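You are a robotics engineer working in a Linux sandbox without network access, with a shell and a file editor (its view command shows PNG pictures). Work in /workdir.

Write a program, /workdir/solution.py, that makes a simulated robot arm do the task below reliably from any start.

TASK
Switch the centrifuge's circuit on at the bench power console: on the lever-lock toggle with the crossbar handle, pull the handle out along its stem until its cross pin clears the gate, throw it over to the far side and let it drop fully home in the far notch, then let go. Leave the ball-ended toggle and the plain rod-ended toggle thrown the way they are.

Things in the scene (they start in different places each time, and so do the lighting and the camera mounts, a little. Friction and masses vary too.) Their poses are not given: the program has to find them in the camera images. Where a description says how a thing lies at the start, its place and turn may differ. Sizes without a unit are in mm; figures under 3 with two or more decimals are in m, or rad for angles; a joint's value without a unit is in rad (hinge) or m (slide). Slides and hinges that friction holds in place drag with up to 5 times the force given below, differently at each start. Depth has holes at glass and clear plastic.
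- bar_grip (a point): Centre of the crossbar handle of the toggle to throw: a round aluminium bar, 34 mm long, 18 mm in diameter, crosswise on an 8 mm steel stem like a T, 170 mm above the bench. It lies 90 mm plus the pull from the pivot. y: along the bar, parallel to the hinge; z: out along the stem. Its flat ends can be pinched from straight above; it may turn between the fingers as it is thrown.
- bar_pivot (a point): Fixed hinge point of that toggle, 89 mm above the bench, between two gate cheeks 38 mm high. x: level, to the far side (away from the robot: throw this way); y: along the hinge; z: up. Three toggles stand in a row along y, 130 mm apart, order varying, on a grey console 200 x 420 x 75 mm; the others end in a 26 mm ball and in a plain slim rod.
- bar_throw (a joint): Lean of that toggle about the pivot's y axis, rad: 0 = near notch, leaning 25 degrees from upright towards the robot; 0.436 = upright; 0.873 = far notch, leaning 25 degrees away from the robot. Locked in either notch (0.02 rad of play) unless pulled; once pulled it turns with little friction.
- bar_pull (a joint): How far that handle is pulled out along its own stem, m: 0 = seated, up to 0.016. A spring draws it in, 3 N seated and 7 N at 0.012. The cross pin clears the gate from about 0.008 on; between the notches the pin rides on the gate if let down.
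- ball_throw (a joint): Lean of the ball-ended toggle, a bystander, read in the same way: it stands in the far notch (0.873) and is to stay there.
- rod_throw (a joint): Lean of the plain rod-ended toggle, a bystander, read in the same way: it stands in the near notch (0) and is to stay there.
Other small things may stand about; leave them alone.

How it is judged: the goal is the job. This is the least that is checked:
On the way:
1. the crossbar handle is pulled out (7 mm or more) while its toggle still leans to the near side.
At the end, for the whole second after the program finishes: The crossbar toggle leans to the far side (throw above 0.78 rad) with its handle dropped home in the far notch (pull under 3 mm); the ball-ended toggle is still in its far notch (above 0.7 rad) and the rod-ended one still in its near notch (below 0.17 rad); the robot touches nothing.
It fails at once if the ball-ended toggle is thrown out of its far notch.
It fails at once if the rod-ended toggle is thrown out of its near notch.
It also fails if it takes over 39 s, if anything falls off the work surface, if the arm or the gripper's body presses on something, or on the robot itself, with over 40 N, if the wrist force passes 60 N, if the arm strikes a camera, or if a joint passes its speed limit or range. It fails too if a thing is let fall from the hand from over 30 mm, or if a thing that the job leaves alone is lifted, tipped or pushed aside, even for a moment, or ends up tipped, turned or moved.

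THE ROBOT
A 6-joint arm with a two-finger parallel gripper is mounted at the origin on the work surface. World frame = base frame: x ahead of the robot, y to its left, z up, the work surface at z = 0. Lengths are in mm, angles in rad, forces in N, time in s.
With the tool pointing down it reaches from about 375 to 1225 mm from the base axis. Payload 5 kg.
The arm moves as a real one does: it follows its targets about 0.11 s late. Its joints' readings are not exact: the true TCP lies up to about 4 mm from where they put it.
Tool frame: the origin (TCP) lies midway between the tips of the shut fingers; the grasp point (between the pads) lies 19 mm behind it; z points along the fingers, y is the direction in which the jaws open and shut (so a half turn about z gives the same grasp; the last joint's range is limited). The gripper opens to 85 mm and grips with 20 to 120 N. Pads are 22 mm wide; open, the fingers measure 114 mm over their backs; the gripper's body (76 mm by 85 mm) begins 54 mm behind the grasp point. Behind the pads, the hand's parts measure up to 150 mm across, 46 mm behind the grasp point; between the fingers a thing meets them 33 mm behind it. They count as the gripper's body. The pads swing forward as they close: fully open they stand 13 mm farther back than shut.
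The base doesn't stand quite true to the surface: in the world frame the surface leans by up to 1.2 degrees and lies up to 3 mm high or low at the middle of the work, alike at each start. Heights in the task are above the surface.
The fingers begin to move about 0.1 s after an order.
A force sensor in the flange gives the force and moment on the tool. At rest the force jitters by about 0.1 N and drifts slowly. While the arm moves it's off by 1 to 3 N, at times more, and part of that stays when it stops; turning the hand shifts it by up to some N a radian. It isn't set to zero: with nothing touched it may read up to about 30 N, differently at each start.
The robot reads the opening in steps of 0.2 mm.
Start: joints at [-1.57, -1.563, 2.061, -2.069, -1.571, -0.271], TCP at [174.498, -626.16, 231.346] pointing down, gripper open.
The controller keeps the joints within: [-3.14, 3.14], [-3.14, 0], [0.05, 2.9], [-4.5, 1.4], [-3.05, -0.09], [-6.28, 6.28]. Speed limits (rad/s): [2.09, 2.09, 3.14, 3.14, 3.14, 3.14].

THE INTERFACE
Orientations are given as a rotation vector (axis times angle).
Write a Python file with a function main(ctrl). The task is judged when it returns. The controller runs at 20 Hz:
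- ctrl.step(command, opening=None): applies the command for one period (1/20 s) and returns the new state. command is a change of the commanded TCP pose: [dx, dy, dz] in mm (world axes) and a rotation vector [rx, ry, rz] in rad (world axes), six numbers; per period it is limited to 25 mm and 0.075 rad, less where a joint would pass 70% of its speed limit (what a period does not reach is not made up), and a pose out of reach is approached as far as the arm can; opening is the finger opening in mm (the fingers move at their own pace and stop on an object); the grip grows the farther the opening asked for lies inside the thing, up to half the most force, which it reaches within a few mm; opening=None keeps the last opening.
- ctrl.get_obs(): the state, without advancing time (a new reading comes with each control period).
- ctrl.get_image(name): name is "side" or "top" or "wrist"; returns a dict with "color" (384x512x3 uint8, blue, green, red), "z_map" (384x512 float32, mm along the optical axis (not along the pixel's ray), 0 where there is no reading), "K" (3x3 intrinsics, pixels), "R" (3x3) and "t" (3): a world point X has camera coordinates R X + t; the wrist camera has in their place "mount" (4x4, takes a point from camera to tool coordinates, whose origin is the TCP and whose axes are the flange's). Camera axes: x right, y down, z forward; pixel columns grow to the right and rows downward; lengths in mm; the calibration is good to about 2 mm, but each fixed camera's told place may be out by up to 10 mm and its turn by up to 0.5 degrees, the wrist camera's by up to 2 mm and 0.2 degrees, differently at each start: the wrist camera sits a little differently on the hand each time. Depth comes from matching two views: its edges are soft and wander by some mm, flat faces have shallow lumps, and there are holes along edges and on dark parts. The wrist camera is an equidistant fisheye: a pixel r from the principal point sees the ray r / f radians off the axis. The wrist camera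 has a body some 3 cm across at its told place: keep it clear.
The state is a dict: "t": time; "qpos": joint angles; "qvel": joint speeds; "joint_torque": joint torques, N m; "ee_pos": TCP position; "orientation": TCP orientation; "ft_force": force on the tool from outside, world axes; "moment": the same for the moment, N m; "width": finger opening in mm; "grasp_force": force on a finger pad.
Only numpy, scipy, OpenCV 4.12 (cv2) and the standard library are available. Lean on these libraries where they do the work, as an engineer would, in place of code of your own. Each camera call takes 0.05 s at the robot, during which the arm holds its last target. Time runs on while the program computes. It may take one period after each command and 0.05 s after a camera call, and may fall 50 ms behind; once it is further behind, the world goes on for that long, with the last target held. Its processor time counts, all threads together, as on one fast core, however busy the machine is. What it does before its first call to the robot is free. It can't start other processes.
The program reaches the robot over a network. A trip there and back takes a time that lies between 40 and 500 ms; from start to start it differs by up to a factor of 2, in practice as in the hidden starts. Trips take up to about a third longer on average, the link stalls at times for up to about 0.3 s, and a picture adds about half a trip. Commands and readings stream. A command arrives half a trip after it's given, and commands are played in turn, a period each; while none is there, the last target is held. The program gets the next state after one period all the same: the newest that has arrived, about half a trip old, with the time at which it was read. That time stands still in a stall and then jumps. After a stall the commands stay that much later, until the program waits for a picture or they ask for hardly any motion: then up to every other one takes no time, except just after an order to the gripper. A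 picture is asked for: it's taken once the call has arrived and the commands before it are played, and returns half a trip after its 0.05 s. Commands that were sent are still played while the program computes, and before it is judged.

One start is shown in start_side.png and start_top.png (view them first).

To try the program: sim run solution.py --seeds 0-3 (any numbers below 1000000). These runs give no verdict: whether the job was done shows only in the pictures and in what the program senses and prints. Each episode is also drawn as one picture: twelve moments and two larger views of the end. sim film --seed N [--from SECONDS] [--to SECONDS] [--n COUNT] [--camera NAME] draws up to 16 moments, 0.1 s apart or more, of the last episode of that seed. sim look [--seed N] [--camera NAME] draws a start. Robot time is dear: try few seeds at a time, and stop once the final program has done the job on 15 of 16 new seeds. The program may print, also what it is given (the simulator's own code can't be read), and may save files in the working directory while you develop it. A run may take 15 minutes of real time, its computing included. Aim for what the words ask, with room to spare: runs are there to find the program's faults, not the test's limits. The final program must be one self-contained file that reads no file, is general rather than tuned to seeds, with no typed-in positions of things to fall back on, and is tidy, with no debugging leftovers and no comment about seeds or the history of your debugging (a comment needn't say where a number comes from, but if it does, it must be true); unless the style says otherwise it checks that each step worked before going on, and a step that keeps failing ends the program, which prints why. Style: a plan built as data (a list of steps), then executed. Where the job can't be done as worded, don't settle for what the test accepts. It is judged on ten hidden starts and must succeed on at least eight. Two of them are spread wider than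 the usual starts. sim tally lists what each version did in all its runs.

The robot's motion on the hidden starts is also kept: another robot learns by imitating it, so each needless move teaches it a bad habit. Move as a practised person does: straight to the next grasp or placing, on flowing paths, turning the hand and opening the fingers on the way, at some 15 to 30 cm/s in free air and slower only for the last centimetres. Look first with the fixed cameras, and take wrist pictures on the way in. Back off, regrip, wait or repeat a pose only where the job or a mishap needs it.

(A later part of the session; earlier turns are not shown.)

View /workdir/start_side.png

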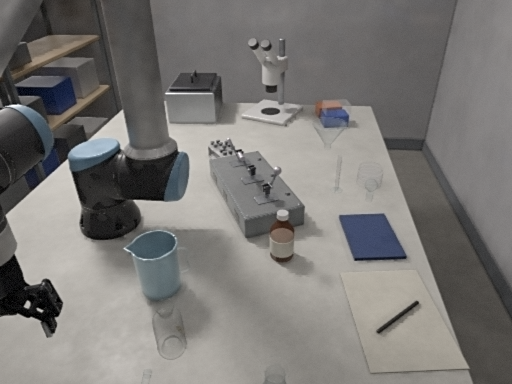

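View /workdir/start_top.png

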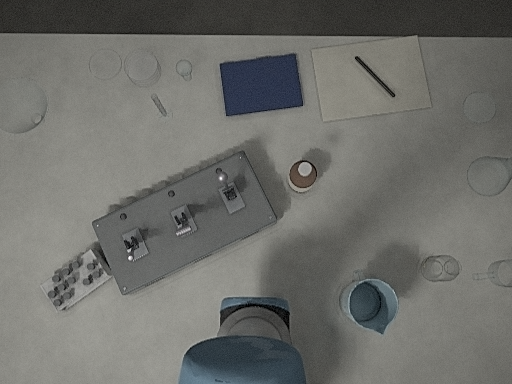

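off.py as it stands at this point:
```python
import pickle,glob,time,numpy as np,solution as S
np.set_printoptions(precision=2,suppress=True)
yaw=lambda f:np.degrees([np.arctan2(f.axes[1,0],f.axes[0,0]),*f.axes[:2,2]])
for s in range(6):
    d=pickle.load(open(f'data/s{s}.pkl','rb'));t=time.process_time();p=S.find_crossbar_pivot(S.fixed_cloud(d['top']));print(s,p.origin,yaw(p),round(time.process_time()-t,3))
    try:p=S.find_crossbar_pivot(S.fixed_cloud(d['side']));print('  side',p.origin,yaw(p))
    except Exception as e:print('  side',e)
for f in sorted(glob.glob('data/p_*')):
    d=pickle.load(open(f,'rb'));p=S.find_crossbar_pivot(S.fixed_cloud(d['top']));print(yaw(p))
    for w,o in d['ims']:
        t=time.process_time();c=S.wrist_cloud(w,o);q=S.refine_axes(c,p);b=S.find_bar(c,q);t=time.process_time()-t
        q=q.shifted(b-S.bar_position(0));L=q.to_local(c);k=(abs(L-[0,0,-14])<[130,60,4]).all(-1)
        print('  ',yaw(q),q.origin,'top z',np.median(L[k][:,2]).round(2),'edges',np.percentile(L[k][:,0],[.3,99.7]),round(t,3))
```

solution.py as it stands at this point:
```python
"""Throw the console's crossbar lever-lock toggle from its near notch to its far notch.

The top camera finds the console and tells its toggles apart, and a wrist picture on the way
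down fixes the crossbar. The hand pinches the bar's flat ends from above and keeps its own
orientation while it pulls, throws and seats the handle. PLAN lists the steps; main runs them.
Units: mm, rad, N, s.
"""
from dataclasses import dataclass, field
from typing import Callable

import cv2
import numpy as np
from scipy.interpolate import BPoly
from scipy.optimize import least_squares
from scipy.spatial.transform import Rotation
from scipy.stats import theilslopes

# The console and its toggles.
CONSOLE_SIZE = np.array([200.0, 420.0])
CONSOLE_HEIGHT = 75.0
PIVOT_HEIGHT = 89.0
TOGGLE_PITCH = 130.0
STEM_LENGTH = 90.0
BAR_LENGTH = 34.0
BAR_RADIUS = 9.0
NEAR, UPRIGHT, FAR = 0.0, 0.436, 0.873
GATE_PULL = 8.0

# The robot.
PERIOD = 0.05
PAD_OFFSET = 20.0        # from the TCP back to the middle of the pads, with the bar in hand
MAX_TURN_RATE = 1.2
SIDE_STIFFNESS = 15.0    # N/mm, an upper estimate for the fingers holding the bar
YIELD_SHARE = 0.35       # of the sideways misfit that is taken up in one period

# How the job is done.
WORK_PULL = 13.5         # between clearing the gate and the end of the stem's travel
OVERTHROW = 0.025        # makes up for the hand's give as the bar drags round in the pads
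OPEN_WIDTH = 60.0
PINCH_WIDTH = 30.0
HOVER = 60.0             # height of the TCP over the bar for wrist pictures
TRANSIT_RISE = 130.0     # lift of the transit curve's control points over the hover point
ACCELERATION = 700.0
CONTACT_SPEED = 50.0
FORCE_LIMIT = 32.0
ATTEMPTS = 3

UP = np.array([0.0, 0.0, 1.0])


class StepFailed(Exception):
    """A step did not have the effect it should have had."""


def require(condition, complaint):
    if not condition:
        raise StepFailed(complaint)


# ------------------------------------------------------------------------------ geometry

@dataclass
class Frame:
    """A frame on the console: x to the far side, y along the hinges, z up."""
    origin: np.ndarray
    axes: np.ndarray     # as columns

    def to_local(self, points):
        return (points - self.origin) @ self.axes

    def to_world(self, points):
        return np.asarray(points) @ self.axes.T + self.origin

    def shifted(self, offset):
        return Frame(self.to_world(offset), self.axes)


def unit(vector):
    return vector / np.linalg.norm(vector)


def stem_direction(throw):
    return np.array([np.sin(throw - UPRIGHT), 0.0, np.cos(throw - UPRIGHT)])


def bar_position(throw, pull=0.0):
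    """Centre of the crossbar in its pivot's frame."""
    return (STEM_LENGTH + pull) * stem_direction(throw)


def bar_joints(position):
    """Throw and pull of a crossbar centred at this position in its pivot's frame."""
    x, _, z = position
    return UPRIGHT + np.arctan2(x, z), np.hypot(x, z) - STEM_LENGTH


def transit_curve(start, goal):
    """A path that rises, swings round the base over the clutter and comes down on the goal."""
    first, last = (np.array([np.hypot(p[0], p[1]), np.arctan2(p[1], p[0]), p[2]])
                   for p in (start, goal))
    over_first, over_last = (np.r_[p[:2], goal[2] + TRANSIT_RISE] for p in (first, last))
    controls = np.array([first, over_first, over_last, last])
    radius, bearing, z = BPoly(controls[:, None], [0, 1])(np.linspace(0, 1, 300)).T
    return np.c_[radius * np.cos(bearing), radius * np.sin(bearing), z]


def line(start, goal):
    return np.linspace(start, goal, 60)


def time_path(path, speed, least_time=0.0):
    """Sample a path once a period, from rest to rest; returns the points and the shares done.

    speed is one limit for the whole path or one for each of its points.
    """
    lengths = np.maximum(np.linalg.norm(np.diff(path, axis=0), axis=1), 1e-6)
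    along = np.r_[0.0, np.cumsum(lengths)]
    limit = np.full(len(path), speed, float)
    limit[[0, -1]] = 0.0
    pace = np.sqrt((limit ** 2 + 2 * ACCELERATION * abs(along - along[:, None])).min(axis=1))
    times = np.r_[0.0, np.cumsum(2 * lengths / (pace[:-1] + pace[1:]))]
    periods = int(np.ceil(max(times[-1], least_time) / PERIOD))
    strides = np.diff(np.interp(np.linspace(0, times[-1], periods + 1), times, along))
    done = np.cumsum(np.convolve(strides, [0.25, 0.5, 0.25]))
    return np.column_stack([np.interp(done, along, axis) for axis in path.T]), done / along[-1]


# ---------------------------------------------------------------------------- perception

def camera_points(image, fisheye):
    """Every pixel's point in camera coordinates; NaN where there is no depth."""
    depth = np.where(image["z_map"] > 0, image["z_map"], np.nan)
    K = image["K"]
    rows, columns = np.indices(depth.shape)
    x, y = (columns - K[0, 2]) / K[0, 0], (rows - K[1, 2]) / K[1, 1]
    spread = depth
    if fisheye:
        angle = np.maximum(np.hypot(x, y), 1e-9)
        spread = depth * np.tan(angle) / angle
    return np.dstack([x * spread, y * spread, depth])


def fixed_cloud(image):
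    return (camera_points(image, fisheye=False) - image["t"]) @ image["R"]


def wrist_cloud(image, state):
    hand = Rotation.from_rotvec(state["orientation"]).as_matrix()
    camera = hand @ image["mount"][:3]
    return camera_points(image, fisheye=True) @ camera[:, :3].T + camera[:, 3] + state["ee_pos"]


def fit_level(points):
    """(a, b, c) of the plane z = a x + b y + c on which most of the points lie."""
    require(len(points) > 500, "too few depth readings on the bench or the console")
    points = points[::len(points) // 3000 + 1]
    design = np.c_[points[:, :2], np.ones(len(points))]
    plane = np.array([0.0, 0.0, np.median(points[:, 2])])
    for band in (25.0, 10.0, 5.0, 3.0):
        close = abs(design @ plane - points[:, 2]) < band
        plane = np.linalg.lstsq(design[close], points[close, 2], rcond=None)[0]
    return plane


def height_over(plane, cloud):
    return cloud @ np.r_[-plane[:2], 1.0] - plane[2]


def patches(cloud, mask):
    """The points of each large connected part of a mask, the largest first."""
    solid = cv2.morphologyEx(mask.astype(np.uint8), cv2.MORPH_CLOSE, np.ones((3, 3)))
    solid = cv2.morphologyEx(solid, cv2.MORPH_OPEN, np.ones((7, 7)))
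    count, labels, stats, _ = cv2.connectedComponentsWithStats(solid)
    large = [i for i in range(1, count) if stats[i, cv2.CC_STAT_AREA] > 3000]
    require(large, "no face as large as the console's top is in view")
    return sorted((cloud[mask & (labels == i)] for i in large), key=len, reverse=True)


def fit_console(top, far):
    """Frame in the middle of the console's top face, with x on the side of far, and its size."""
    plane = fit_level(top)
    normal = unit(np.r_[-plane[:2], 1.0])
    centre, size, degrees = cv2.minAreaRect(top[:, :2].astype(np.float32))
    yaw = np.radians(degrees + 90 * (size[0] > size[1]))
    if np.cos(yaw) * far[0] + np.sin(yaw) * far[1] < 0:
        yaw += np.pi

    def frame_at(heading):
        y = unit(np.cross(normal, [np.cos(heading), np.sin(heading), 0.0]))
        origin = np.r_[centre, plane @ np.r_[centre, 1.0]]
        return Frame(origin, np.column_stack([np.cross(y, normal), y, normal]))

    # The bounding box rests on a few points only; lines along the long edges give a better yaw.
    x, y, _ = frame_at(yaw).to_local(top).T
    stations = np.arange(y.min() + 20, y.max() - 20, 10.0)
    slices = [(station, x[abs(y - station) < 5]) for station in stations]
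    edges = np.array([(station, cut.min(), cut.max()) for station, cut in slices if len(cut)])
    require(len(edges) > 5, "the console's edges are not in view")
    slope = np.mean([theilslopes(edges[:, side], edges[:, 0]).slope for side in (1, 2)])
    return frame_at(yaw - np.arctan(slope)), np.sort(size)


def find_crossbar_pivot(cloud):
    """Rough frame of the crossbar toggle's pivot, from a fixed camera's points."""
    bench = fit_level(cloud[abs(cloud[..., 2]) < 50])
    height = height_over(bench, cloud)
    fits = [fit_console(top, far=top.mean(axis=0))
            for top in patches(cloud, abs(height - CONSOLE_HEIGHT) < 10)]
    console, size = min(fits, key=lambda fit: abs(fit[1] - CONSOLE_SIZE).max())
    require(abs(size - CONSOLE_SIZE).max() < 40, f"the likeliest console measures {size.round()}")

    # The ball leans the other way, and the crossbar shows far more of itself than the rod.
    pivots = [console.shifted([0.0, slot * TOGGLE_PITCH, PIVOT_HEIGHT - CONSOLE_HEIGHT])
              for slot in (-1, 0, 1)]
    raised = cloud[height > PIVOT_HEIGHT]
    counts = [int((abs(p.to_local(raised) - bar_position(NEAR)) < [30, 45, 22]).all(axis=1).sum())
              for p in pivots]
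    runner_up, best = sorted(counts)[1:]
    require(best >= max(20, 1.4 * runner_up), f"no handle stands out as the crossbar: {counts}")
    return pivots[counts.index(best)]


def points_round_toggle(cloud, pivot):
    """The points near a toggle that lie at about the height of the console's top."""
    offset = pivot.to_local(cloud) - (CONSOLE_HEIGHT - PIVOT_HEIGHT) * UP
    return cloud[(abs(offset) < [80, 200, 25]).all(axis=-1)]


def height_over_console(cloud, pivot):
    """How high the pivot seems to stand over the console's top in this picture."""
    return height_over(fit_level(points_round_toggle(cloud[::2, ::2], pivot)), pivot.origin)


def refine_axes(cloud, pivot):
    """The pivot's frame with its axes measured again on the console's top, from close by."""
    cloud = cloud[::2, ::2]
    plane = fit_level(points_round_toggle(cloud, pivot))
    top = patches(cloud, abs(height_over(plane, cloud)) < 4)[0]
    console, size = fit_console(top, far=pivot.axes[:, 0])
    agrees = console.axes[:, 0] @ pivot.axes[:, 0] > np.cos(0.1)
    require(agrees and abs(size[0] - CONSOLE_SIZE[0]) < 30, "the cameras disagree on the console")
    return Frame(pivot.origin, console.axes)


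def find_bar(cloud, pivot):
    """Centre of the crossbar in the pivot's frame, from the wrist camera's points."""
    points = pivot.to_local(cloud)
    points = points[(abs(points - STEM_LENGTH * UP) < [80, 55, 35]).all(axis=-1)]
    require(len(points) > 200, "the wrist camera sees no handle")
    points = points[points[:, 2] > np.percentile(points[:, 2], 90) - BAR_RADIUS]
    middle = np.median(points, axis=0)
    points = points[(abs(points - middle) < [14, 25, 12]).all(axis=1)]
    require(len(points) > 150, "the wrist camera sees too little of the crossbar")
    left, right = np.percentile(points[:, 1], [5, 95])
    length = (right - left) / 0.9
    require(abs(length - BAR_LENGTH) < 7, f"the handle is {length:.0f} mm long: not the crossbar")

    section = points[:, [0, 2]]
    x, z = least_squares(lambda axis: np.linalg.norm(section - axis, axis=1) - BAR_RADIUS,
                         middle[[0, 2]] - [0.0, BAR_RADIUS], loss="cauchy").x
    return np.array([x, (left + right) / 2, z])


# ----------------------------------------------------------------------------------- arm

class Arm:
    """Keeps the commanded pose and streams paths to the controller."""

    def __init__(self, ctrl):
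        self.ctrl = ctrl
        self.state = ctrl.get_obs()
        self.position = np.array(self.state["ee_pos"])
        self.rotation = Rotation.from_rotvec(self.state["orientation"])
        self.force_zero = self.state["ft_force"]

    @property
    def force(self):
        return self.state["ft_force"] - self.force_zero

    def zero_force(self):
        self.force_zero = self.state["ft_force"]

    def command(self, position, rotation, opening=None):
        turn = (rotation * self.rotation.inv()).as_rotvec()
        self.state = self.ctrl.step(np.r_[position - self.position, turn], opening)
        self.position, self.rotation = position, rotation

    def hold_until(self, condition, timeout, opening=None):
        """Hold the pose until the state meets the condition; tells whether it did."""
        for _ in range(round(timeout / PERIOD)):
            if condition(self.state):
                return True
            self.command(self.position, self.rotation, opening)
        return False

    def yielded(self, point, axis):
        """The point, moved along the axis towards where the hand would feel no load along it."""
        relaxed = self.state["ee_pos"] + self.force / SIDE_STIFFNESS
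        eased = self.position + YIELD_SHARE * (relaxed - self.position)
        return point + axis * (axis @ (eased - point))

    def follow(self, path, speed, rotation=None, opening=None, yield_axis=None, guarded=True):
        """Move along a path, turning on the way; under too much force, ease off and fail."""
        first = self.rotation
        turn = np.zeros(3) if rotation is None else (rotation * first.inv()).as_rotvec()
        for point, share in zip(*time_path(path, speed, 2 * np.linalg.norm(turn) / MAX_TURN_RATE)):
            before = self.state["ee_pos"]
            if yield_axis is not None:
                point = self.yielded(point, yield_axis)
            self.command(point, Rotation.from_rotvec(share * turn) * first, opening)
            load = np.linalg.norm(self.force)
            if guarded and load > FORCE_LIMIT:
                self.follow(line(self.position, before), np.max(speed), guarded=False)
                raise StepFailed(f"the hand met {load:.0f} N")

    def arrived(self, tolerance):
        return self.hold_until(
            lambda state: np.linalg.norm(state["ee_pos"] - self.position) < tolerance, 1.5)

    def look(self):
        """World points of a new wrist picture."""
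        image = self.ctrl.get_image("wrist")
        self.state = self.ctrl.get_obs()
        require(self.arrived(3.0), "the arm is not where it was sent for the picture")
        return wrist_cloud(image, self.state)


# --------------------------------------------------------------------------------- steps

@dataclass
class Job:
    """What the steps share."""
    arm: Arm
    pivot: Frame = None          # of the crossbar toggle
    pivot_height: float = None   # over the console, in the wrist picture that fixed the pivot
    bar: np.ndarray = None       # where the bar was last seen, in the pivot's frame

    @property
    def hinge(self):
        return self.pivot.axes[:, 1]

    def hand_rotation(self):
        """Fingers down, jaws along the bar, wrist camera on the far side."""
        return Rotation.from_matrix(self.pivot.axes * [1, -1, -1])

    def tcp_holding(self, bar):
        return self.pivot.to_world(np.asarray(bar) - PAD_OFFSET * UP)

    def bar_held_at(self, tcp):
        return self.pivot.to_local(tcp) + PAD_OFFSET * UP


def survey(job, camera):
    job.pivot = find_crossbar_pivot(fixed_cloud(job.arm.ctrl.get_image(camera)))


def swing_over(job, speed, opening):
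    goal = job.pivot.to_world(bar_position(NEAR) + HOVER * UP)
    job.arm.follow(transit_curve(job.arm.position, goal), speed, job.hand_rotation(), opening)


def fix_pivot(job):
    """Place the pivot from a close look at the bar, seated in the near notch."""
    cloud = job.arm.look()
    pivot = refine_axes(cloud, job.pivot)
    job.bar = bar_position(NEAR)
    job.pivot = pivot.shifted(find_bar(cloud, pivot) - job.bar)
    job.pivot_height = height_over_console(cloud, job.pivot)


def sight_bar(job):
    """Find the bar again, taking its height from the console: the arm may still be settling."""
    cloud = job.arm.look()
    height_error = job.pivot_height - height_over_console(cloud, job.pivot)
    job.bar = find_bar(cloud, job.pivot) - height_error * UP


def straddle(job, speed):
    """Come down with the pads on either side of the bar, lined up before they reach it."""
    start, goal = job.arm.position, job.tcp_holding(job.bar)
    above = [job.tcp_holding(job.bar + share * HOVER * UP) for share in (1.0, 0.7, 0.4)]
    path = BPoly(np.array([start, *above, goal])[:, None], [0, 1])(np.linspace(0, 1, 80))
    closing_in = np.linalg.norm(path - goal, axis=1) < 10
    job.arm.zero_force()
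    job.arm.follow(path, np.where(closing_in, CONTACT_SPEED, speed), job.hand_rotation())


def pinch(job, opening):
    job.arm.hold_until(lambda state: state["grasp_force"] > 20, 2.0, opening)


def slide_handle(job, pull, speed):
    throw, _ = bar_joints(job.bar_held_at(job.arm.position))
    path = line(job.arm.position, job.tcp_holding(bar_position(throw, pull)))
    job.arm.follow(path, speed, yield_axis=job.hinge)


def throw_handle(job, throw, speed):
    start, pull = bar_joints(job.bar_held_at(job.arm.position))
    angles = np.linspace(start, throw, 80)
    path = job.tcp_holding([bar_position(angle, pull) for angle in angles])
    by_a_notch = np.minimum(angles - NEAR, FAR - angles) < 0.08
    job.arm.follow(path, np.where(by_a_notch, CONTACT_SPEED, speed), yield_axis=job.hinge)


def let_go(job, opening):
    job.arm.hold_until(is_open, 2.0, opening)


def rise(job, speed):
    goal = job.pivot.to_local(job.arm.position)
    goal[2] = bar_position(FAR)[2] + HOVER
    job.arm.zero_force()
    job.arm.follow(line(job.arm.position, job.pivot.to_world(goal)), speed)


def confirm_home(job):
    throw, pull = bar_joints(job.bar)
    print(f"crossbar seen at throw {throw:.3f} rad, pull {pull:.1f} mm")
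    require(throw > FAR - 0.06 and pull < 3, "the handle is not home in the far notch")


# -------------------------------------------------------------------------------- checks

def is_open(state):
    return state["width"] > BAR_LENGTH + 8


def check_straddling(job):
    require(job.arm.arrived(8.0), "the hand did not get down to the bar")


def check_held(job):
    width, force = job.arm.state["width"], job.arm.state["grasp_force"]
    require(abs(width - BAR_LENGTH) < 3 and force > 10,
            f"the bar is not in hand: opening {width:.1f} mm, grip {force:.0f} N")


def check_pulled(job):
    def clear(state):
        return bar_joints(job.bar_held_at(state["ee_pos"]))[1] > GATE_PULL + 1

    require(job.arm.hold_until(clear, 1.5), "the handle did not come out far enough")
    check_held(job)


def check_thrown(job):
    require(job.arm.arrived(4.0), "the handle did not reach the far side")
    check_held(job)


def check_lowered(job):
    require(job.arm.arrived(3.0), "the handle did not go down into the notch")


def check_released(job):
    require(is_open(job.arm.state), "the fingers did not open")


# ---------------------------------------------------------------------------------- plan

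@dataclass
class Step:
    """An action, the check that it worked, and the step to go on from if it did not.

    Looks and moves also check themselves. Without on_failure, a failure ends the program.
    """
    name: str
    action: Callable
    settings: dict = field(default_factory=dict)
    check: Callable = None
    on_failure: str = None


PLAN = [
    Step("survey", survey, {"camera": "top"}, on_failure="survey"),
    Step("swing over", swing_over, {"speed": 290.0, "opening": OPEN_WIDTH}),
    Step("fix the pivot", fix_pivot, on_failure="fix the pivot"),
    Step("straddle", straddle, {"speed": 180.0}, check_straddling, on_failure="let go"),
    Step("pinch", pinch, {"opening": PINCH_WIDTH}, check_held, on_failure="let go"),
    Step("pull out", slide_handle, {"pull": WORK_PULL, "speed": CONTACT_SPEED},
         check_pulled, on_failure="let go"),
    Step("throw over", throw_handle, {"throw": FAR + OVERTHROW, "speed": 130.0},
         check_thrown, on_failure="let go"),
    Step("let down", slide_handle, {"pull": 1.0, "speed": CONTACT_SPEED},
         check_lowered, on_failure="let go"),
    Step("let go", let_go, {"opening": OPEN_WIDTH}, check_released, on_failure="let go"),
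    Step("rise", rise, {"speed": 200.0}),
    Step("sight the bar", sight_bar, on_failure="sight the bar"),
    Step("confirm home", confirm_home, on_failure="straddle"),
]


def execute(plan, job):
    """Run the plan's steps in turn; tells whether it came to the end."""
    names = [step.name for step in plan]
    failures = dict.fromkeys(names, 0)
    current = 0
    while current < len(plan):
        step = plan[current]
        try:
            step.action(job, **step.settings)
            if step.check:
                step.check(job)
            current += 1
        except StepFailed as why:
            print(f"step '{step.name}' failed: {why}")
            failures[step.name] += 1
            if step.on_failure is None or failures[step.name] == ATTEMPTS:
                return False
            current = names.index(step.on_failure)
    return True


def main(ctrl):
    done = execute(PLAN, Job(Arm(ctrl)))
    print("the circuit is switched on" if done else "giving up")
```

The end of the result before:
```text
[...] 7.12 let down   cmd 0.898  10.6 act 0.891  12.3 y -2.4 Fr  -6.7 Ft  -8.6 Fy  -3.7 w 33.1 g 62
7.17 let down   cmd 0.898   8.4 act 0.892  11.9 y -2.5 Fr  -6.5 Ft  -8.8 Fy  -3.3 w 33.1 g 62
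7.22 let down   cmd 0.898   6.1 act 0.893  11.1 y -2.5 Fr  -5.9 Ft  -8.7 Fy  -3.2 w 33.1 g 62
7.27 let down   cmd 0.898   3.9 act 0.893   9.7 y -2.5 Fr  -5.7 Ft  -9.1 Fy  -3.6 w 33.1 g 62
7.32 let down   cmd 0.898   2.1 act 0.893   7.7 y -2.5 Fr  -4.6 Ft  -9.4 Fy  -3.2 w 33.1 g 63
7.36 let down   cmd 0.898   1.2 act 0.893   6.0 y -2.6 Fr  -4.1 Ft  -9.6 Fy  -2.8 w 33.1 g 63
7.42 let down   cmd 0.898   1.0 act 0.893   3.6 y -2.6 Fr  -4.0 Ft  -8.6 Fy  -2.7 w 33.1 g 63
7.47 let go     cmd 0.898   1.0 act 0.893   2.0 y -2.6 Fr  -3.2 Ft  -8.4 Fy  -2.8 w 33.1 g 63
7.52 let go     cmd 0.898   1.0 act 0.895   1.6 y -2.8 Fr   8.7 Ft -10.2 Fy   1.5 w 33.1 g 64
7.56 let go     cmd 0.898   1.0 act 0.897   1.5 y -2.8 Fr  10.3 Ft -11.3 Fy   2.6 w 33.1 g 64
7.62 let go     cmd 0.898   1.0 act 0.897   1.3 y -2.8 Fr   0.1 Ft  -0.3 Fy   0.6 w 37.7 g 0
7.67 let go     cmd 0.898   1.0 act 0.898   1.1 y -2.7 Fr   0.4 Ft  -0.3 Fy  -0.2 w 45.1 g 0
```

```bash
cd /workdir; python3 - <<'E'
s=open('solution.py').read()
a='''    def clear(state):
        return bar_joints(job.bar_held_at(state["ee_pos"]))[1] > GATE_PULL + 1

    require(job.arm.hold_until(clear, 1.5), "the handle did not come out far enough")
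'''
b='''    def clear(state):
        throw, pull = bar_joints(job.bar_held_at(state["ee_pos"]))
        spring_force = -job.arm.force @ job.pivot.axes @ stem_direction(throw)
        return pull > GATE_PULL + 1 and spring_force > 2

    require(job.arm.hold_until(clear, 1.5), "the handle did not come out against its spring")
'''
if a in s: open('solution.py','w').write(s.replace(a,b))
E
cat > margins.py <<'E'
import pickle,glob,numpy as np,solution as S
np.set_printoptions(precision=1,suppress=True)
for f in sorted(glob.glob('data/s?.pkl')+glob.glob('data/r_*')):
    d=pickle.load(open(f,'rb'));im=d['top'] if 'top' in d else d['ims'][0][1]
    c=S.fixed_cloud(im);h=S.height_over(S.fit_level(c[abs(c[...,2])<50]),c);ps=S.patches(c,abs(h-75)<10)
    con,size=S.fit_console(ps[0],ps[0].mean(0));L=con.to_local(c)
    cnt=[int((abs(L-[0,k*130,14]-S.bar_position(0))<[30,45,22]).all(-1).sum()) for k in(-1,0,1)]
    rack=h[(L[...,1]>225)&(L[...,1]<420)&(abs(L[...,0])<150)&(h>30)]
    out=f"{f[5:]:12s} n{len(ps)} {con.origin[:2]} yaw {np.degrees(np.arctan2(con.axes[1,0],con.axes[0,0])):.0f} {size} {cnt} rack {np.percentile(rack,[50,95]) if len(rack) else ''}"
    if 'log' in d:
        F=S.Frame(d['o'],d['ax']);out+=f" toperr {F.to_local(S.find_crossbar_pivot(c).origin)}"
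        pu=np.array([S.bar_joints(F.to_local(s['ee_pos'])+[0,0,20]) for n,_,s,_ in d['log'] if n=='throw over']);pu=pu[pu[:,0]>.02,1]
        out+=f" pull {pu.min():.1f}-{pu.max():.1f} Fmax {max(np.linalg.norm(s['ft_force']-z) for _,_,s,z in d['log']):.0f}"
    print(out)
E
python3 margins.py
cat solution.py tail.txt > fault.py; cat >> fault.py <<'E'
_n=[0]
def _faulty(job,throw,speed):
    _n[0]+=1
    if _n[0]==1:
        throw_handle(job,0.45,speed);raise StepFailed("injected")
    throw_handle(job,throw,speed)
PLAN[6].action=_faulty
E
sim run fault.py --seeds 4
```

```text
r_11487.pkl  n1 [598.6  61.4] yaw 15 [201.4 419.7] [17, 0, 99] rack [53.5 68.6] toperr [ 8.1 -0.7 -2.1] pull 10.8-12.2 Fmax 17
r_14231.pkl  n1 [475.7 116. ] yaw 31 [201.9 417.5] [0, 88, 18] rack [54.5 68.9] toperr [ 1.  14.8 -1.5] pull 12.3-13.1 Fmax 24
r_24749.pkl  n1 [498.3  62.6] yaw 8 [199.  419.4] [0, 19, 65] rack [55.3 70.3] toperr [8.5 1.3 2.8] pull 11.9-13.1 Fmax 16
r_3332.pkl   n1 [ 505.6 -148.2] yaw -1 [200.9 421.9] [65, 11, 0] rack [54.3 68.9] toperr [ 2.8 -6.  -1.9] pull 12.3-13.1 Fmax 13
s0.pkl       n1 [598.6  61.4] yaw 15 [201.4 419.7] [17, 0, 99] rack [53.5 68.6]
s1.pkl       n1 [475.7 116. ] yaw 31 [201.9 417.5] [0, 88, 18] rack [54.5 68.9]
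s2.pkl       n1 [498.3  62.6] yaw 8 [199.  419.4] [0, 19, 65] rack [55.3 70.3]
s3.pkl       n1 [ 505.6 -148.2] yaw -1 [200.9 421.9] [65, 11, 0] rack [54.3 68.9]
s4.pkl       n1 [604.7  27.2] yaw 11 [202.9 416.5] [0, 68, 15] rack [55.8 70.6]
s5.pkl       n1 [529.9   7.3] yaw 3 [199.3 417.9] [16, 0, 97] rack [53.6 68.7]
seed 4: ran (13.27 s)
  peaks (forces smoothed over 0.04 s; joint_speed as a share of its limit): {'wrist_N': 12.1, 'joint_speed': 0.22}
  printed:
    step 'throw over' failed: injected
    crossbar seen at throw 0.428 rad, pull 6.9 mm
    step 'confirm home' failed: the handle is not home in the far notch
    crossbar seen at throw 0.887 rad, pull -0.2 mm
    True
    data/r_1579.pkl
seed 4 drawn, picture: /workdir/pics/film_15_4.png
1 run
```

```bash
cd /workdir; sed -i 's/cv2.MORPH_OPEN, np.ones((7, 7))/cv2.MORPH_OPEN, np.ones((11, 11))/' solution.py; python3 margins.py | tail -6; python3 off.py | tail -12; sim run solution.py --seeds 100-107
```

```bash
cd /workdir; sed -n 1,50p solution.py; sed -n '/^class Arm/,$p' solution.py
```

```text
s0.pkl       n1 [597.2  60.6] yaw 15 [201.6 418.4] [17, 0, 99] rack [53.5 68.6]
s1.pkl       n1 [475.7 116. ] yaw 30 [201.9 417.5] [0, 88, 17] rack [54.5 68.9]
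s2.pkl       n1 [498.6  62.4] yaw 8 [198.2 419.4] [0, 19, 65] rack [55.3 70.3]
s3.pkl       n1 [ 504.8 -149.3] yaw -1 [196.9 419.5] [65, 11, 0] rack [54.3 68.9]
s4.pkl       n1 [604.7  27.2] yaw 11 [202.9 416.5] [0, 68, 15] rack [55.8 70.6]
s5.pkl       n1 [529.9   7.7] yaw 3 [199.3 416.9] [16, 0, 97] rack [53.6 68.7]
[14.88 -0.31 -0.65]
   [15.08 -0.01 -0.32] [556.21 186.26  93.67] top z -12.51 edges [-95.33  96.45] 0.031
   [15.02 -0.03 -0.31] [556.98 185.    94.91] top z -12.59 edges [-96.03  96.97] 0.03
   [15.07 -0.01 -0.3 ] [556.91 185.08  94.9 ] top z -12.46 edges [-96.13  97.  ] 0.027
[30.36 -0.16 -0.87]
   [30.72  0.01 -0.16] [481.96 103.53  91.79] top z -13.2 edges [-95.57  96.98] 0.027
   [30.9   0.02 -0.18] [482.32 102.87  92.8 ] top z -13.12 edges [-95.78  97.03] 0.025
   [30.9  -0.02 -0.17] [482.53 102.53  93.06] top z -13.26 edges [-95.46  96.91] 0.028
[ 7.7  -0.43 -0.55]
   [ 7.19 -0.11 -0.06] [472.07 189.93  91.66] top z -13.68 edges [-96.63  96.02] 0.025
   [ 7.19 -0.12 -0.06] [472.91 188.63  92.9 ] top z -13.66 edges [-96.99  96.39] 0.029
   [ 7.33 -0.12 -0.05] [472.71 189.01  92.93] top z -13.65 edges [-96.87  96.59] 0.028
seed 100: ran (10.19 s)
  peaks (forces smoothed over 0.04 s; joint_speed as a share of its limit): {'wrist_N': 11.69, 'joint_speed': 0.24}
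  printed:
    crossbar seen at throw 0.885 rad, pull -0.7 mm
    the circuit is switched on
seed 101: ran (9.65 s, 0.05 s of it while the program computed)
  peaks (forces smoothed over 0.04 s; joint_speed as a share of its limit): {'wrist_N': 12.87, 'joint_speed': 0.21}
  printed:
    crossbar seen at throw 0.883 rad, pull -0.7 mm
    the circuit is switched on
seed 102: ran (10.27 s)
  peaks (forces smoothed over 0.04 s; joint_speed as a share of its limit): {'wrist_N': 13.68, 'joint_speed': 0.24}
  printed:
    crossbar seen at throw 0.888 rad, pull 0.4 mm
    the circuit is switched on
seed 103: ran (9.99 s)
  peaks (forces smoothed over 0.04 s; joint_speed as a share of its limit): {'wrist_N': 13.68, 'joint_speed': 0.22}
  printed:
    crossbar seen at throw 0.890 rad, pull 0.4 mm
    the circuit is switched on
seed 104: ran (10.55 s, 0.05 s of it while the program computed)
  peaks (forces smoothed over 0.04 s; joint_speed as a share of its limit): {'wrist_N': 15.52, 'joint_speed': 0.23}
  printed:
    crossbar seen at throw 0.886 rad, pull -0.1 mm
    the circuit is switched on
seed 105: ran (9.71 s)
  peaks (forces smoothed over 0.04 s; joint_speed as a share of its limit): {'wrist_N': 12.85, 'joint_speed': 0.22}
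  printed:
    crossbar seen at throw 0.883 rad, pull 0.4 mm
    the circuit is switched on
seed 106: ran (10.5 s)
  peaks (forces smoothed over 0.04 s; joint_speed as a share of its limit): {'wrist_N': 12.68, 'joint_speed': 0.23}
  printed:
    crossbar seen at throw 0.887 rad, pull 0.8 mm
    the circuit is switched on
seed 107: ran (9.93 s)
  peaks (forces smoothed over 0.04 s; joint_speed as a share of its limit): {'wrist_N': 12.67, 'joint_speed': 0.23}
  printed:
    crossbar seen at throw 0.884 rad, pull -0.7 mm
    the circuit is switched on
seed 100 drawn, picture: /workdir/pics/film_23_100.png
seed 101 drawn, picture: /workdir/pics/film_23_101.png
seed 102 drawn, picture: /workdir/pics/film_23_102.png
seed 103 drawn, picture: /workdir/pics/film_23_103.png
seed 104 drawn, picture: /workdir/pics/film_23_104.png
seed 105 drawn, picture: /workdir/pics/film_23_105.png
seed 106 drawn, picture: /workdir/pics/film_23_106.png
seed 107 drawn, picture: /workdir/pics/film_23_107.png
8 run
```

```text
"""Throw the console's crossbar lever-lock toggle from its near notch to its far notch.

The top camera finds the console and tells its toggles apart, and a wrist picture on the way
down fixes the crossbar. The hand pinches the bar's flat ends from above and keeps its own
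orientation while it pulls, throws and seats the handle. PLAN lists the steps; main runs them.
Units: mm, rad, N, s.
"""
from dataclasses import dataclass, field
from typing import Callable

import cv2
import numpy as np
from scipy.interpolate import BPoly
from scipy.optimize import least_squares
from scipy.spatial.transform import Rotation
from scipy.stats import theilslopes

# The console and its toggles.
CONSOLE_SIZE = np.array([200.0, 420.0])
CONSOLE_HEIGHT = 75.0
PIVOT_HEIGHT = 89.0
TOGGLE_PITCH = 130.0
STEM_LENGTH = 90.0
BAR_LENGTH = 34.0
BAR_RADIUS = 9.0
NEAR, UPRIGHT, FAR = 0.0, 0.436, 0.873
GATE_PULL = 8.0

# The robot.
PERIOD = 0.05
PAD_OFFSET = 20.0        # from the TCP back to the middle of the pads, with the bar in hand
MAX_TURN_RATE = 1.2
SIDE_STIFFNESS = 15.0    # N/mm, an upper estimate for the fingers holding the bar
YIELD_SHARE = 0.35       # of the sideways misfit that is taken up in one period

# How the job is done.
WORK_PULL = 13.5         # between clearing the gate and the end of the stem's travel
OVERTHROW = 0.025        # makes up for the hand's give as the bar drags round in the pads
OPEN_WIDTH = 60.0
PINCH_WIDTH = 30.0
HOVER = 60.0             # height of the TCP over the bar for wrist pictures
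TRANSIT_RISE = 130.0     # lift of the transit curve's control points over the hover point
ACCELERATION = 700.0
CONTACT_SPEED = 50.0
FORCE_LIMIT = 32.0
ATTEMPTS = 3

UP = np.array([0.0, 0.0, 1.0])


class Arm:
    """Keeps the commanded pose and streams paths to the controller."""

    def __init__(self, ctrl):
        self.ctrl = ctrl
        self.state = ctrl.get_obs()
        self.position = np.array(self.state["ee_pos"])
        self.rotation = Rotation.from_rotvec(self.state["orientation"])
        self.force_zero = self.state["ft_force"]

    @property
    def force(self):
        return self.state["ft_force"] - self.force_zero

    def zero_force(self):
        self.force_zero = self.state["ft_force"]

    def command(self, position, rotation, opening=None):
        turn = (rotation * self.rotation.inv()).as_rotvec()
        self.state = self.ctrl.step(np.r_[position - self.position, turn], opening)
        self.position, self.rotation = position, rotation

    def hold_until(self, condition, timeout, opening=None):
        """Hold the pose until the state meets the condition; tells whether it did."""
        for _ in range(round(timeout / PERIOD)):
            if condition(self.state):
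                return True
            self.command(self.position, self.rotation, opening)
        return False

    def yielded(self, point, axis):
        """The point, moved along the axis towards where the hand would feel no load along it."""
        relaxed = self.state["ee_pos"] + self.force / SIDE_STIFFNESS
        eased = self.position + YIELD_SHARE * (relaxed - self.position)
        return point + axis * (axis @ (eased - point))

    def follow(self, path, speed, rotation=None, opening=None, yield_axis=None, guarded=True):
        """Move along a path, turning on the way; under too much force, ease off and fail."""
        first = self.rotation
        turn = np.zeros(3) if rotation is None else (rotation * first.inv()).as_rotvec()
        for point, share in zip(*time_path(path, speed, 2 * np.linalg.norm(turn) / MAX_TURN_RATE)):
            before = self.state["ee_pos"]
            if yield_axis is not None:
                point = self.yielded(point, yield_axis)
            self.command(point, Rotation.from_rotvec(share * turn) * first, opening)
            load = np.linalg.norm(self.force)
            if guarded and load > FORCE_LIMIT:
                self.follow(line(self.position, before), np.max(speed), guarded=False)
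                raise StepFailed(f"the hand met {load:.0f} N")

    def arrived(self, tolerance):
        return self.hold_until(
            lambda state: np.linalg.norm(state["ee_pos"] - self.position) < tolerance, 1.5)

    def look(self):
        """World points of a new wrist picture."""
        image = self.ctrl.get_image("wrist")
        self.state = self.ctrl.get_obs()
        require(self.arrived(3.0), "the arm is not where it was sent for the picture")
        return wrist_cloud(image, self.state)


# --------------------------------------------------------------------------------- steps

@dataclass
class Job:
    """What the steps share."""
    arm: Arm
    pivot: Frame = None          # of the crossbar toggle
    pivot_height: float = None   # over the console, in the wrist picture that fixed the pivot
    bar: np.ndarray = None       # where the bar was last seen, in the pivot's frame

    @property
    def hinge(self):
        return self.pivot.axes[:, 1]

    def hand_rotation(self):
        """Fingers down, jaws along the bar, wrist camera on the far side."""
        return Rotation.from_matrix(self.pivot.axes * [1, -1, -1])

    def tcp_holding(self, bar):
        return self.pivot.to_world(np.asarray(bar) - PAD_OFFSET * UP)

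    def bar_held_at(self, tcp):
        return self.pivot.to_local(tcp) + PAD_OFFSET * UP


def survey(job, camera):
    job.pivot = find_crossbar_pivot(fixed_cloud(job.arm.ctrl.get_image(camera)))


def swing_over(job, speed, opening):
    goal = job.pivot.to_world(bar_position(NEAR) + HOVER * UP)
    job.arm.follow(transit_curve(job.arm.position, goal), speed, job.hand_rotation(), opening)


def fix_pivot(job):
    """Place the pivot from a close look at the bar, seated in the near notch."""
    cloud = job.arm.look()
    pivot = refine_axes(cloud, job.pivot)
    job.bar = bar_position(NEAR)
    job.pivot = pivot.shifted(find_bar(cloud, pivot) - job.bar)
    job.pivot_height = height_over_console(cloud, job.pivot)


def sight_bar(job):
    """Find the bar again, taking its height from the console: the arm may still be settling."""
    cloud = job.arm.look()
    height_error = job.pivot_height - height_over_console(cloud, job.pivot)
    job.bar = find_bar(cloud, job.pivot) - height_error * UP


def straddle(job, speed):
    """Come down with the pads on either side of the bar, lined up before they reach it."""
    start, goal = job.arm.position, job.tcp_holding(job.bar)
    above = [job.tcp_holding(job.bar + share * HOVER * UP) for share in (1.0, 0.7, 0.4)]
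    path = BPoly(np.array([start, *above, goal])[:, None], [0, 1])(np.linspace(0, 1, 80))
    closing_in = np.linalg.norm(path - goal, axis=1) < 10
    job.arm.zero_force()
    job.arm.follow(path, np.where(closing_in, CONTACT_SPEED, speed), job.hand_rotation())


def pinch(job, opening):
    job.arm.hold_until(lambda state: state["grasp_force"] > 20, 2.0, opening)


def slide_handle(job, pull, speed):
    throw, _ = bar_joints(job.bar_held_at(job.arm.position))
    path = line(job.arm.position, job.tcp_holding(bar_position(throw, pull)))
    job.arm.follow(path, speed, yield_axis=job.hinge)


def throw_handle(job, throw, speed):
    start, pull = bar_joints(job.bar_held_at(job.arm.position))
    angles = np.linspace(start, throw, 80)
    path = job.tcp_holding([bar_position(angle, pull) for angle in angles])
    by_a_notch = np.minimum(angles - NEAR, FAR - angles) < 0.08
    job.arm.follow(path, np.where(by_a_notch, CONTACT_SPEED, speed), yield_axis=job.hinge)


def let_go(job, opening):
    job.arm.hold_until(is_open, 2.0, opening)


def rise(job, speed):
    goal = job.pivot.to_local(job.arm.position)
    goal[2] = bar_position(FAR)[2] + HOVER
    job.arm.zero_force()
    job.arm.follow(line(job.arm.position, job.pivot.to_world(goal)), speed)


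def confirm_home(job):
    throw, pull = bar_joints(job.bar)
    print(f"crossbar seen at throw {throw:.3f} rad, pull {pull:.1f} mm")
    require(throw > FAR - 0.06 and pull < 3, "the handle is not home in the far notch")


# -------------------------------------------------------------------------------- checks

def is_open(state):
    return state["width"] > BAR_LENGTH + 8


def check_straddling(job):
    require(job.arm.arrived(8.0), "the hand did not get down to the bar")


def check_held(job):
    width, force = job.arm.state["width"], job.arm.state["grasp_force"]
    require(abs(width - BAR_LENGTH) < 3 and force > 10,
            f"the bar is not in hand: opening {width:.1f} mm, grip {force:.0f} N")


def check_pulled(job):
    def clear(state):
        throw, pull = bar_joints(job.bar_held_at(state["ee_pos"]))
        spring_force = -job.arm.force @ job.pivot.axes @ stem_direction(throw)
        return pull > GATE_PULL + 1 and spring_force > 2

    require(job.arm.hold_until(clear, 1.5), "the handle did not come out against its spring")
    check_held(job)


def check_thrown(job):
    require(job.arm.arrived(4.0), "the handle did not reach the far side")
    check_held(job)


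def check_lowered(job):
    require(job.arm.arrived(3.0), "the handle did not go down into the notch")


def check_released(job):
    require(is_open(job.arm.state), "the fingers did not open")


# ---------------------------------------------------------------------------------- plan

@dataclass
class Step:
    """An action, the check that it worked, and the step to go on from if it did not.

    Looks and moves also check themselves. Without on_failure, a failure ends the program.
    """
    name: str
    action: Callable
    settings: dict = field(default_factory=dict)
    check: Callable = None
    on_failure: str = None


PLAN = [
    Step("survey", survey, {"camera": "top"}, on_failure="survey"),
    Step("swing over", swing_over, {"speed": 290.0, "opening": OPEN_WIDTH}),
    Step("fix the pivot", fix_pivot, on_failure="fix the pivot"),
    Step("straddle", straddle, {"speed": 180.0}, check_straddling, on_failure="let go"),
    Step("pinch", pinch, {"opening": PINCH_WIDTH}, check_held, on_failure="let go"),
    Step("pull out", slide_handle, {"pull": WORK_PULL, "speed": CONTACT_SPEED},
         check_pulled, on_failure="let go"),
    Step("throw over", throw_handle, {"throw": FAR + OVERTHROW, "speed": 130.0},
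         check_thrown, on_failure="let go"),
    Step("let down", slide_handle, {"pull": 1.0, "speed": CONTACT_SPEED},
         check_lowered, on_failure="let go"),
    Step("let go", let_go, {"opening": OPEN_WIDTH}, check_released, on_failure="let go"),
    Step("rise", rise, {"speed": 200.0}),
    Step("sight the bar", sight_bar, on_failure="sight the bar"),
    Step("confirm home", confirm_home, on_failure="straddle"),
]


def execute(plan, job):
    """Run the plan's steps in turn; tells whether it came to the end."""
    names = [step.name for step in plan]
    failures = dict.fromkeys(names, 0)
    current = 0
    while current < len(plan):
        step = plan[current]
        try:
            step.action(job, **step.settings)
            if step.check:
                step.check(job)
            current += 1
        except StepFailed as why:
            print(f"step '{step.name}' failed: {why}")
            failures[step.name] += 1
            if step.on_failure is None or failures[step.name] == ATTEMPTS:
                return False
            current = names.index(step.on_failure)
    return True


def main(ctrl):
    done = execute(PLAN, Job(Arm(ctrl)))
    print("the circuit is switched on" if done else "giving up")
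```

```bash
cd /workdir; sim run solution.py --seeds 108-115 | grep -v drawn; sim tally; python3 - <<'E'
import cv2,glob,numpy as np
t=[]
for s in range(100,116):
    im=cv2.imread(sorted(glob.glob(f'pics/film_*_{s}.png'))[-1]);c=im[675+130:675+360,0:600].copy()
    cv2.putText(c,str(s),(5,18),0,.6,(0,255,255),2);t.append(c)
for n,k in(('a',0),('b',8)):cv2.imwrite(f'pics/{n}.png',np.vstack([np.hstack(t[i:i+2]) for i in range(k,k+8,2)]))
E
```

View /workdir/pics/a.png

View /workdir/pics/b.png

View /workdir/pics/film_23_104.png

```text
seed 108: ran (9.57 s)
  peaks (forces smoothed over 0.04 s; joint_speed as a share of its limit): {'wrist_N': 14.0, 'joint_speed': 0.23}
  printed:
    crossbar seen at throw 0.888 rad, pull -0.5 mm
    the circuit is switched on
seed 109: ran (10.4 s)
  peaks (forces smoothed over 0.04 s; joint_speed as a share of its limit): {'wrist_N': 12.8, 'joint_speed': 0.23}
  printed:
    crossbar seen at throw 0.890 rad, pull 0.5 mm
    the circuit is switched on
seed 110: ran (10.25 s)
  peaks (forces smoothed over 0.04 s; joint_speed as a share of its limit): {'wrist_N': 12.83, 'joint_speed': 0.24}
  printed:
    crossbar seen at throw 0.885 rad, pull -0.4 mm
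    the circuit is switched on
seed 111: ran (9.41 s, 0.06 s of it while the program computed)
  peaks (forces smoothed over 0.04 s; joint_speed as a share of its limit): {'wrist_N': 11.96, 'joint_speed': 0.21}
  printed:
    crossbar seen at throw 0.882 rad, pull -0.9 mm
    the circuit is switched on
seed 112: ran (11.07 s)
  peaks (forces smoothed over 0.04 s; joint_speed as a share of its limit): {'wrist_N': 12.3, 'joint_speed': 0.24}
  printed:
    crossbar seen at throw 0.885 rad, pull -0.3 mm
    the circuit is switched on
seed 113: ran (9.05 s)
  peaks (forces smoothed over 0.04 s; joint_speed as a share of its limit): {'wrist_N': 13.06, 'joint_speed': 0.21}
  printed:
    crossbar seen at throw 0.889 rad, pull 0.6 mm
    the circuit is switched on
seed 114: ran (10.37 s)
  peaks (forces smoothed over 0.04 s; joint_speed as a share of its limit): {'wrist_N': 13.04, 'joint_speed': 0.24}
  printed:
    crossbar seen at throw 0.887 rad, pull 0.0 mm
    the circuit is switched on
seed 115: ran (9.37 s, 0.05 s of it while the program computed)
  peaks (forces smoothed over 0.04 s; joint_speed as a share of its limit): {'wrist_N': 13.17, 'joint_speed': 0.22}
  printed:
    crossbar seen at throw 0.891 rad, pull 0.7 mm
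    the circuit is switched on
8 run
version 1, grab.py: 6 runs, on seeds 0-5; peak wrist force 0 N, highest fall 0 mm, largest shift of a thing to be left alone 0 mm
version 2, probe.py: 3 runs, on seeds 0-2; peak wrist force 2 N, highest fall 0 mm, largest shift of a thing to be left alone 0 mm
version 3, dev.py: 2 runs, on seeds 0-1; peak wrist force 18 N, highest fall 0 mm, largest shift of a thing to be left alone 0 mm
version 4, dev.py: 3 runs, on seeds 1-3; peak wrist force 14 N, highest fall 0 mm, largest shift of a thing to be left alone 0 mm
version 5, fault.py: 1 runs, on seeds 4; peak wrist force 12 N, highest fall 0 mm, largest shift of a thing to be left alone 0 mm
version 6, solution.py as it stands: 16 runs, on seeds 100-115; peak wrist force 16 N, highest fall 0 mm, largest shift of a thing to be left alone 0 mm
```

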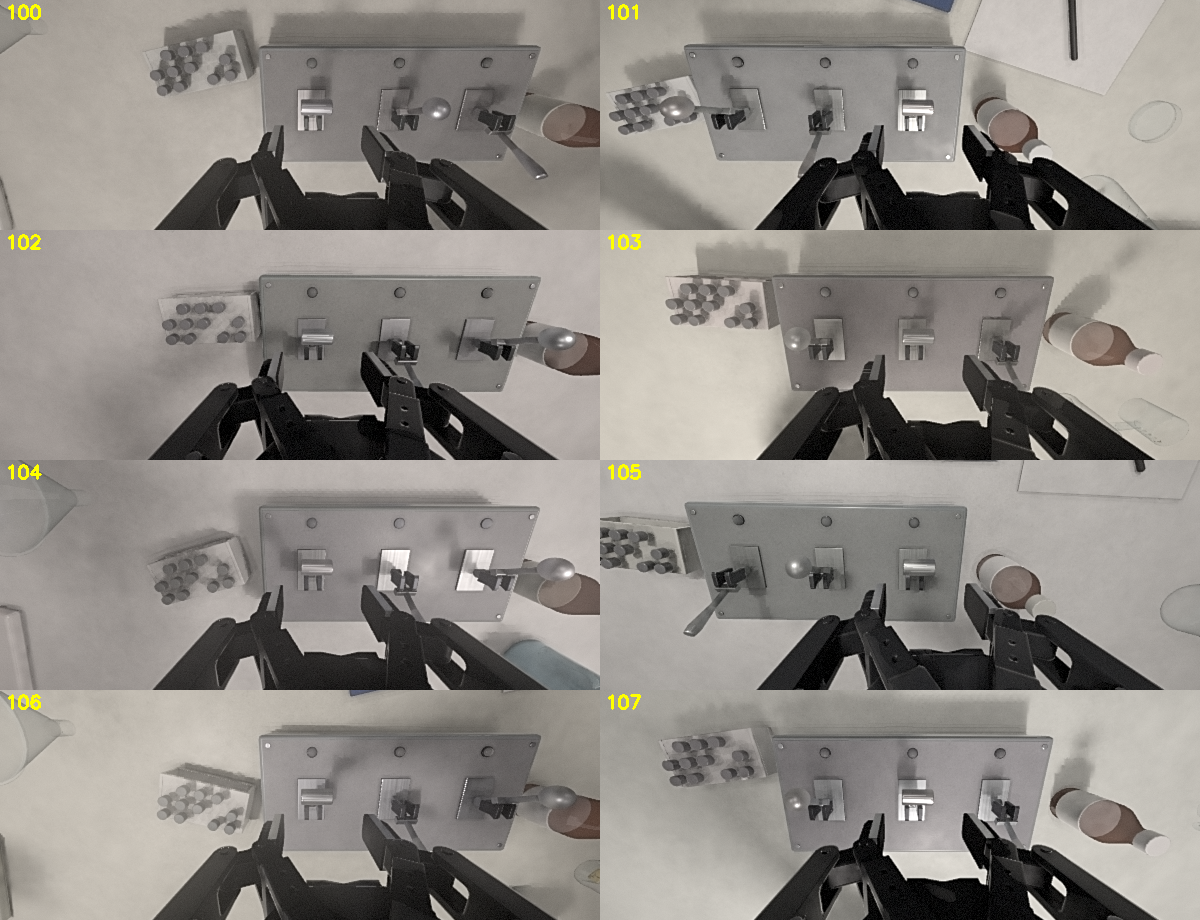

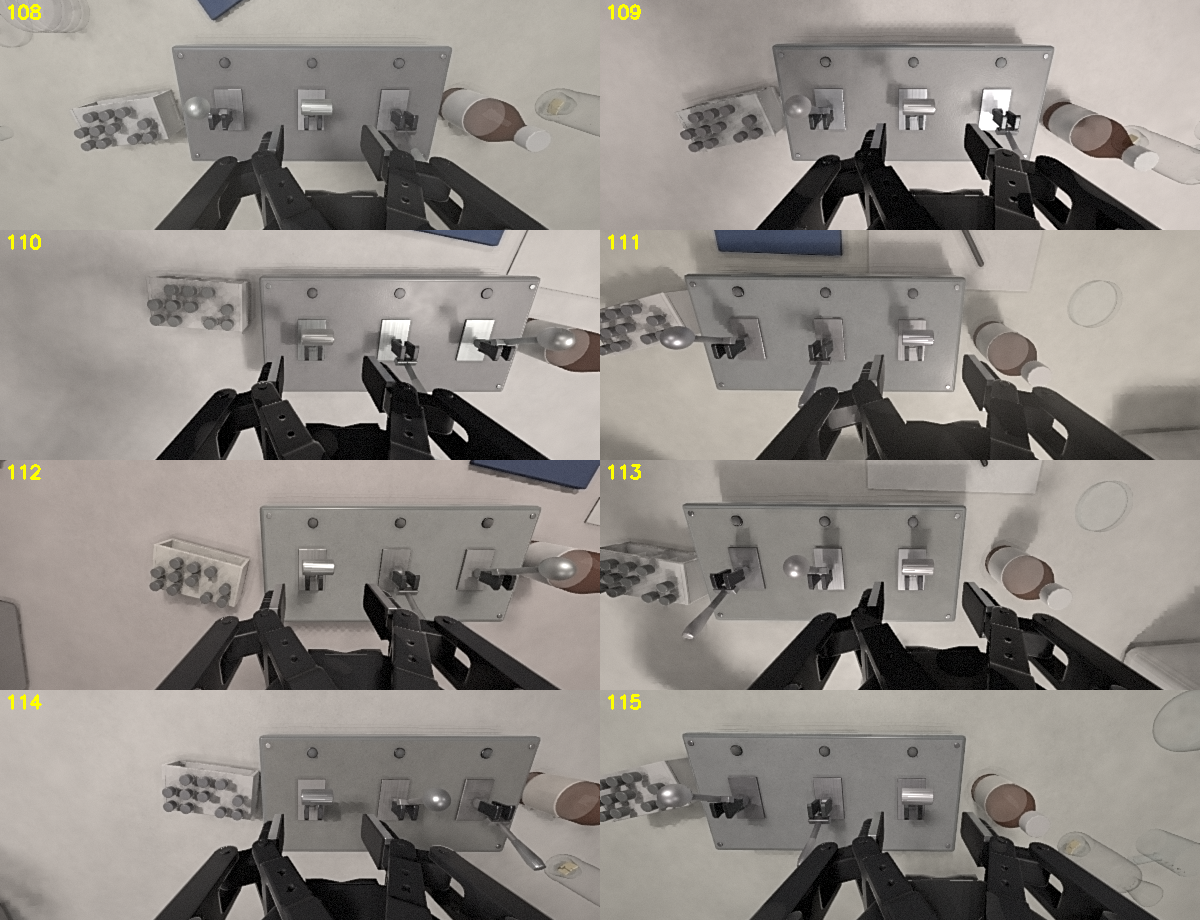

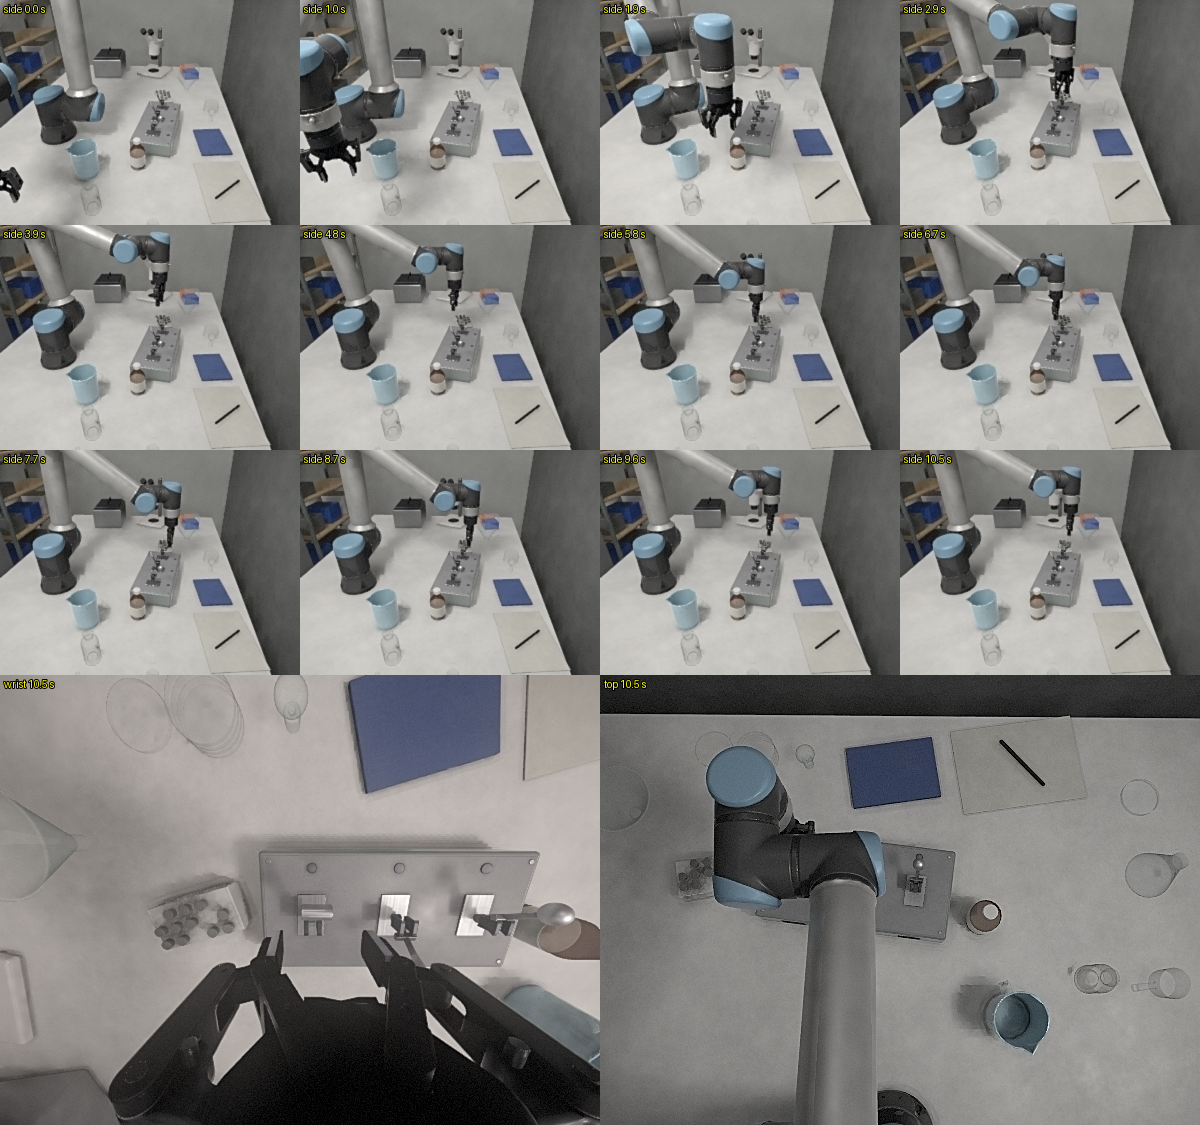

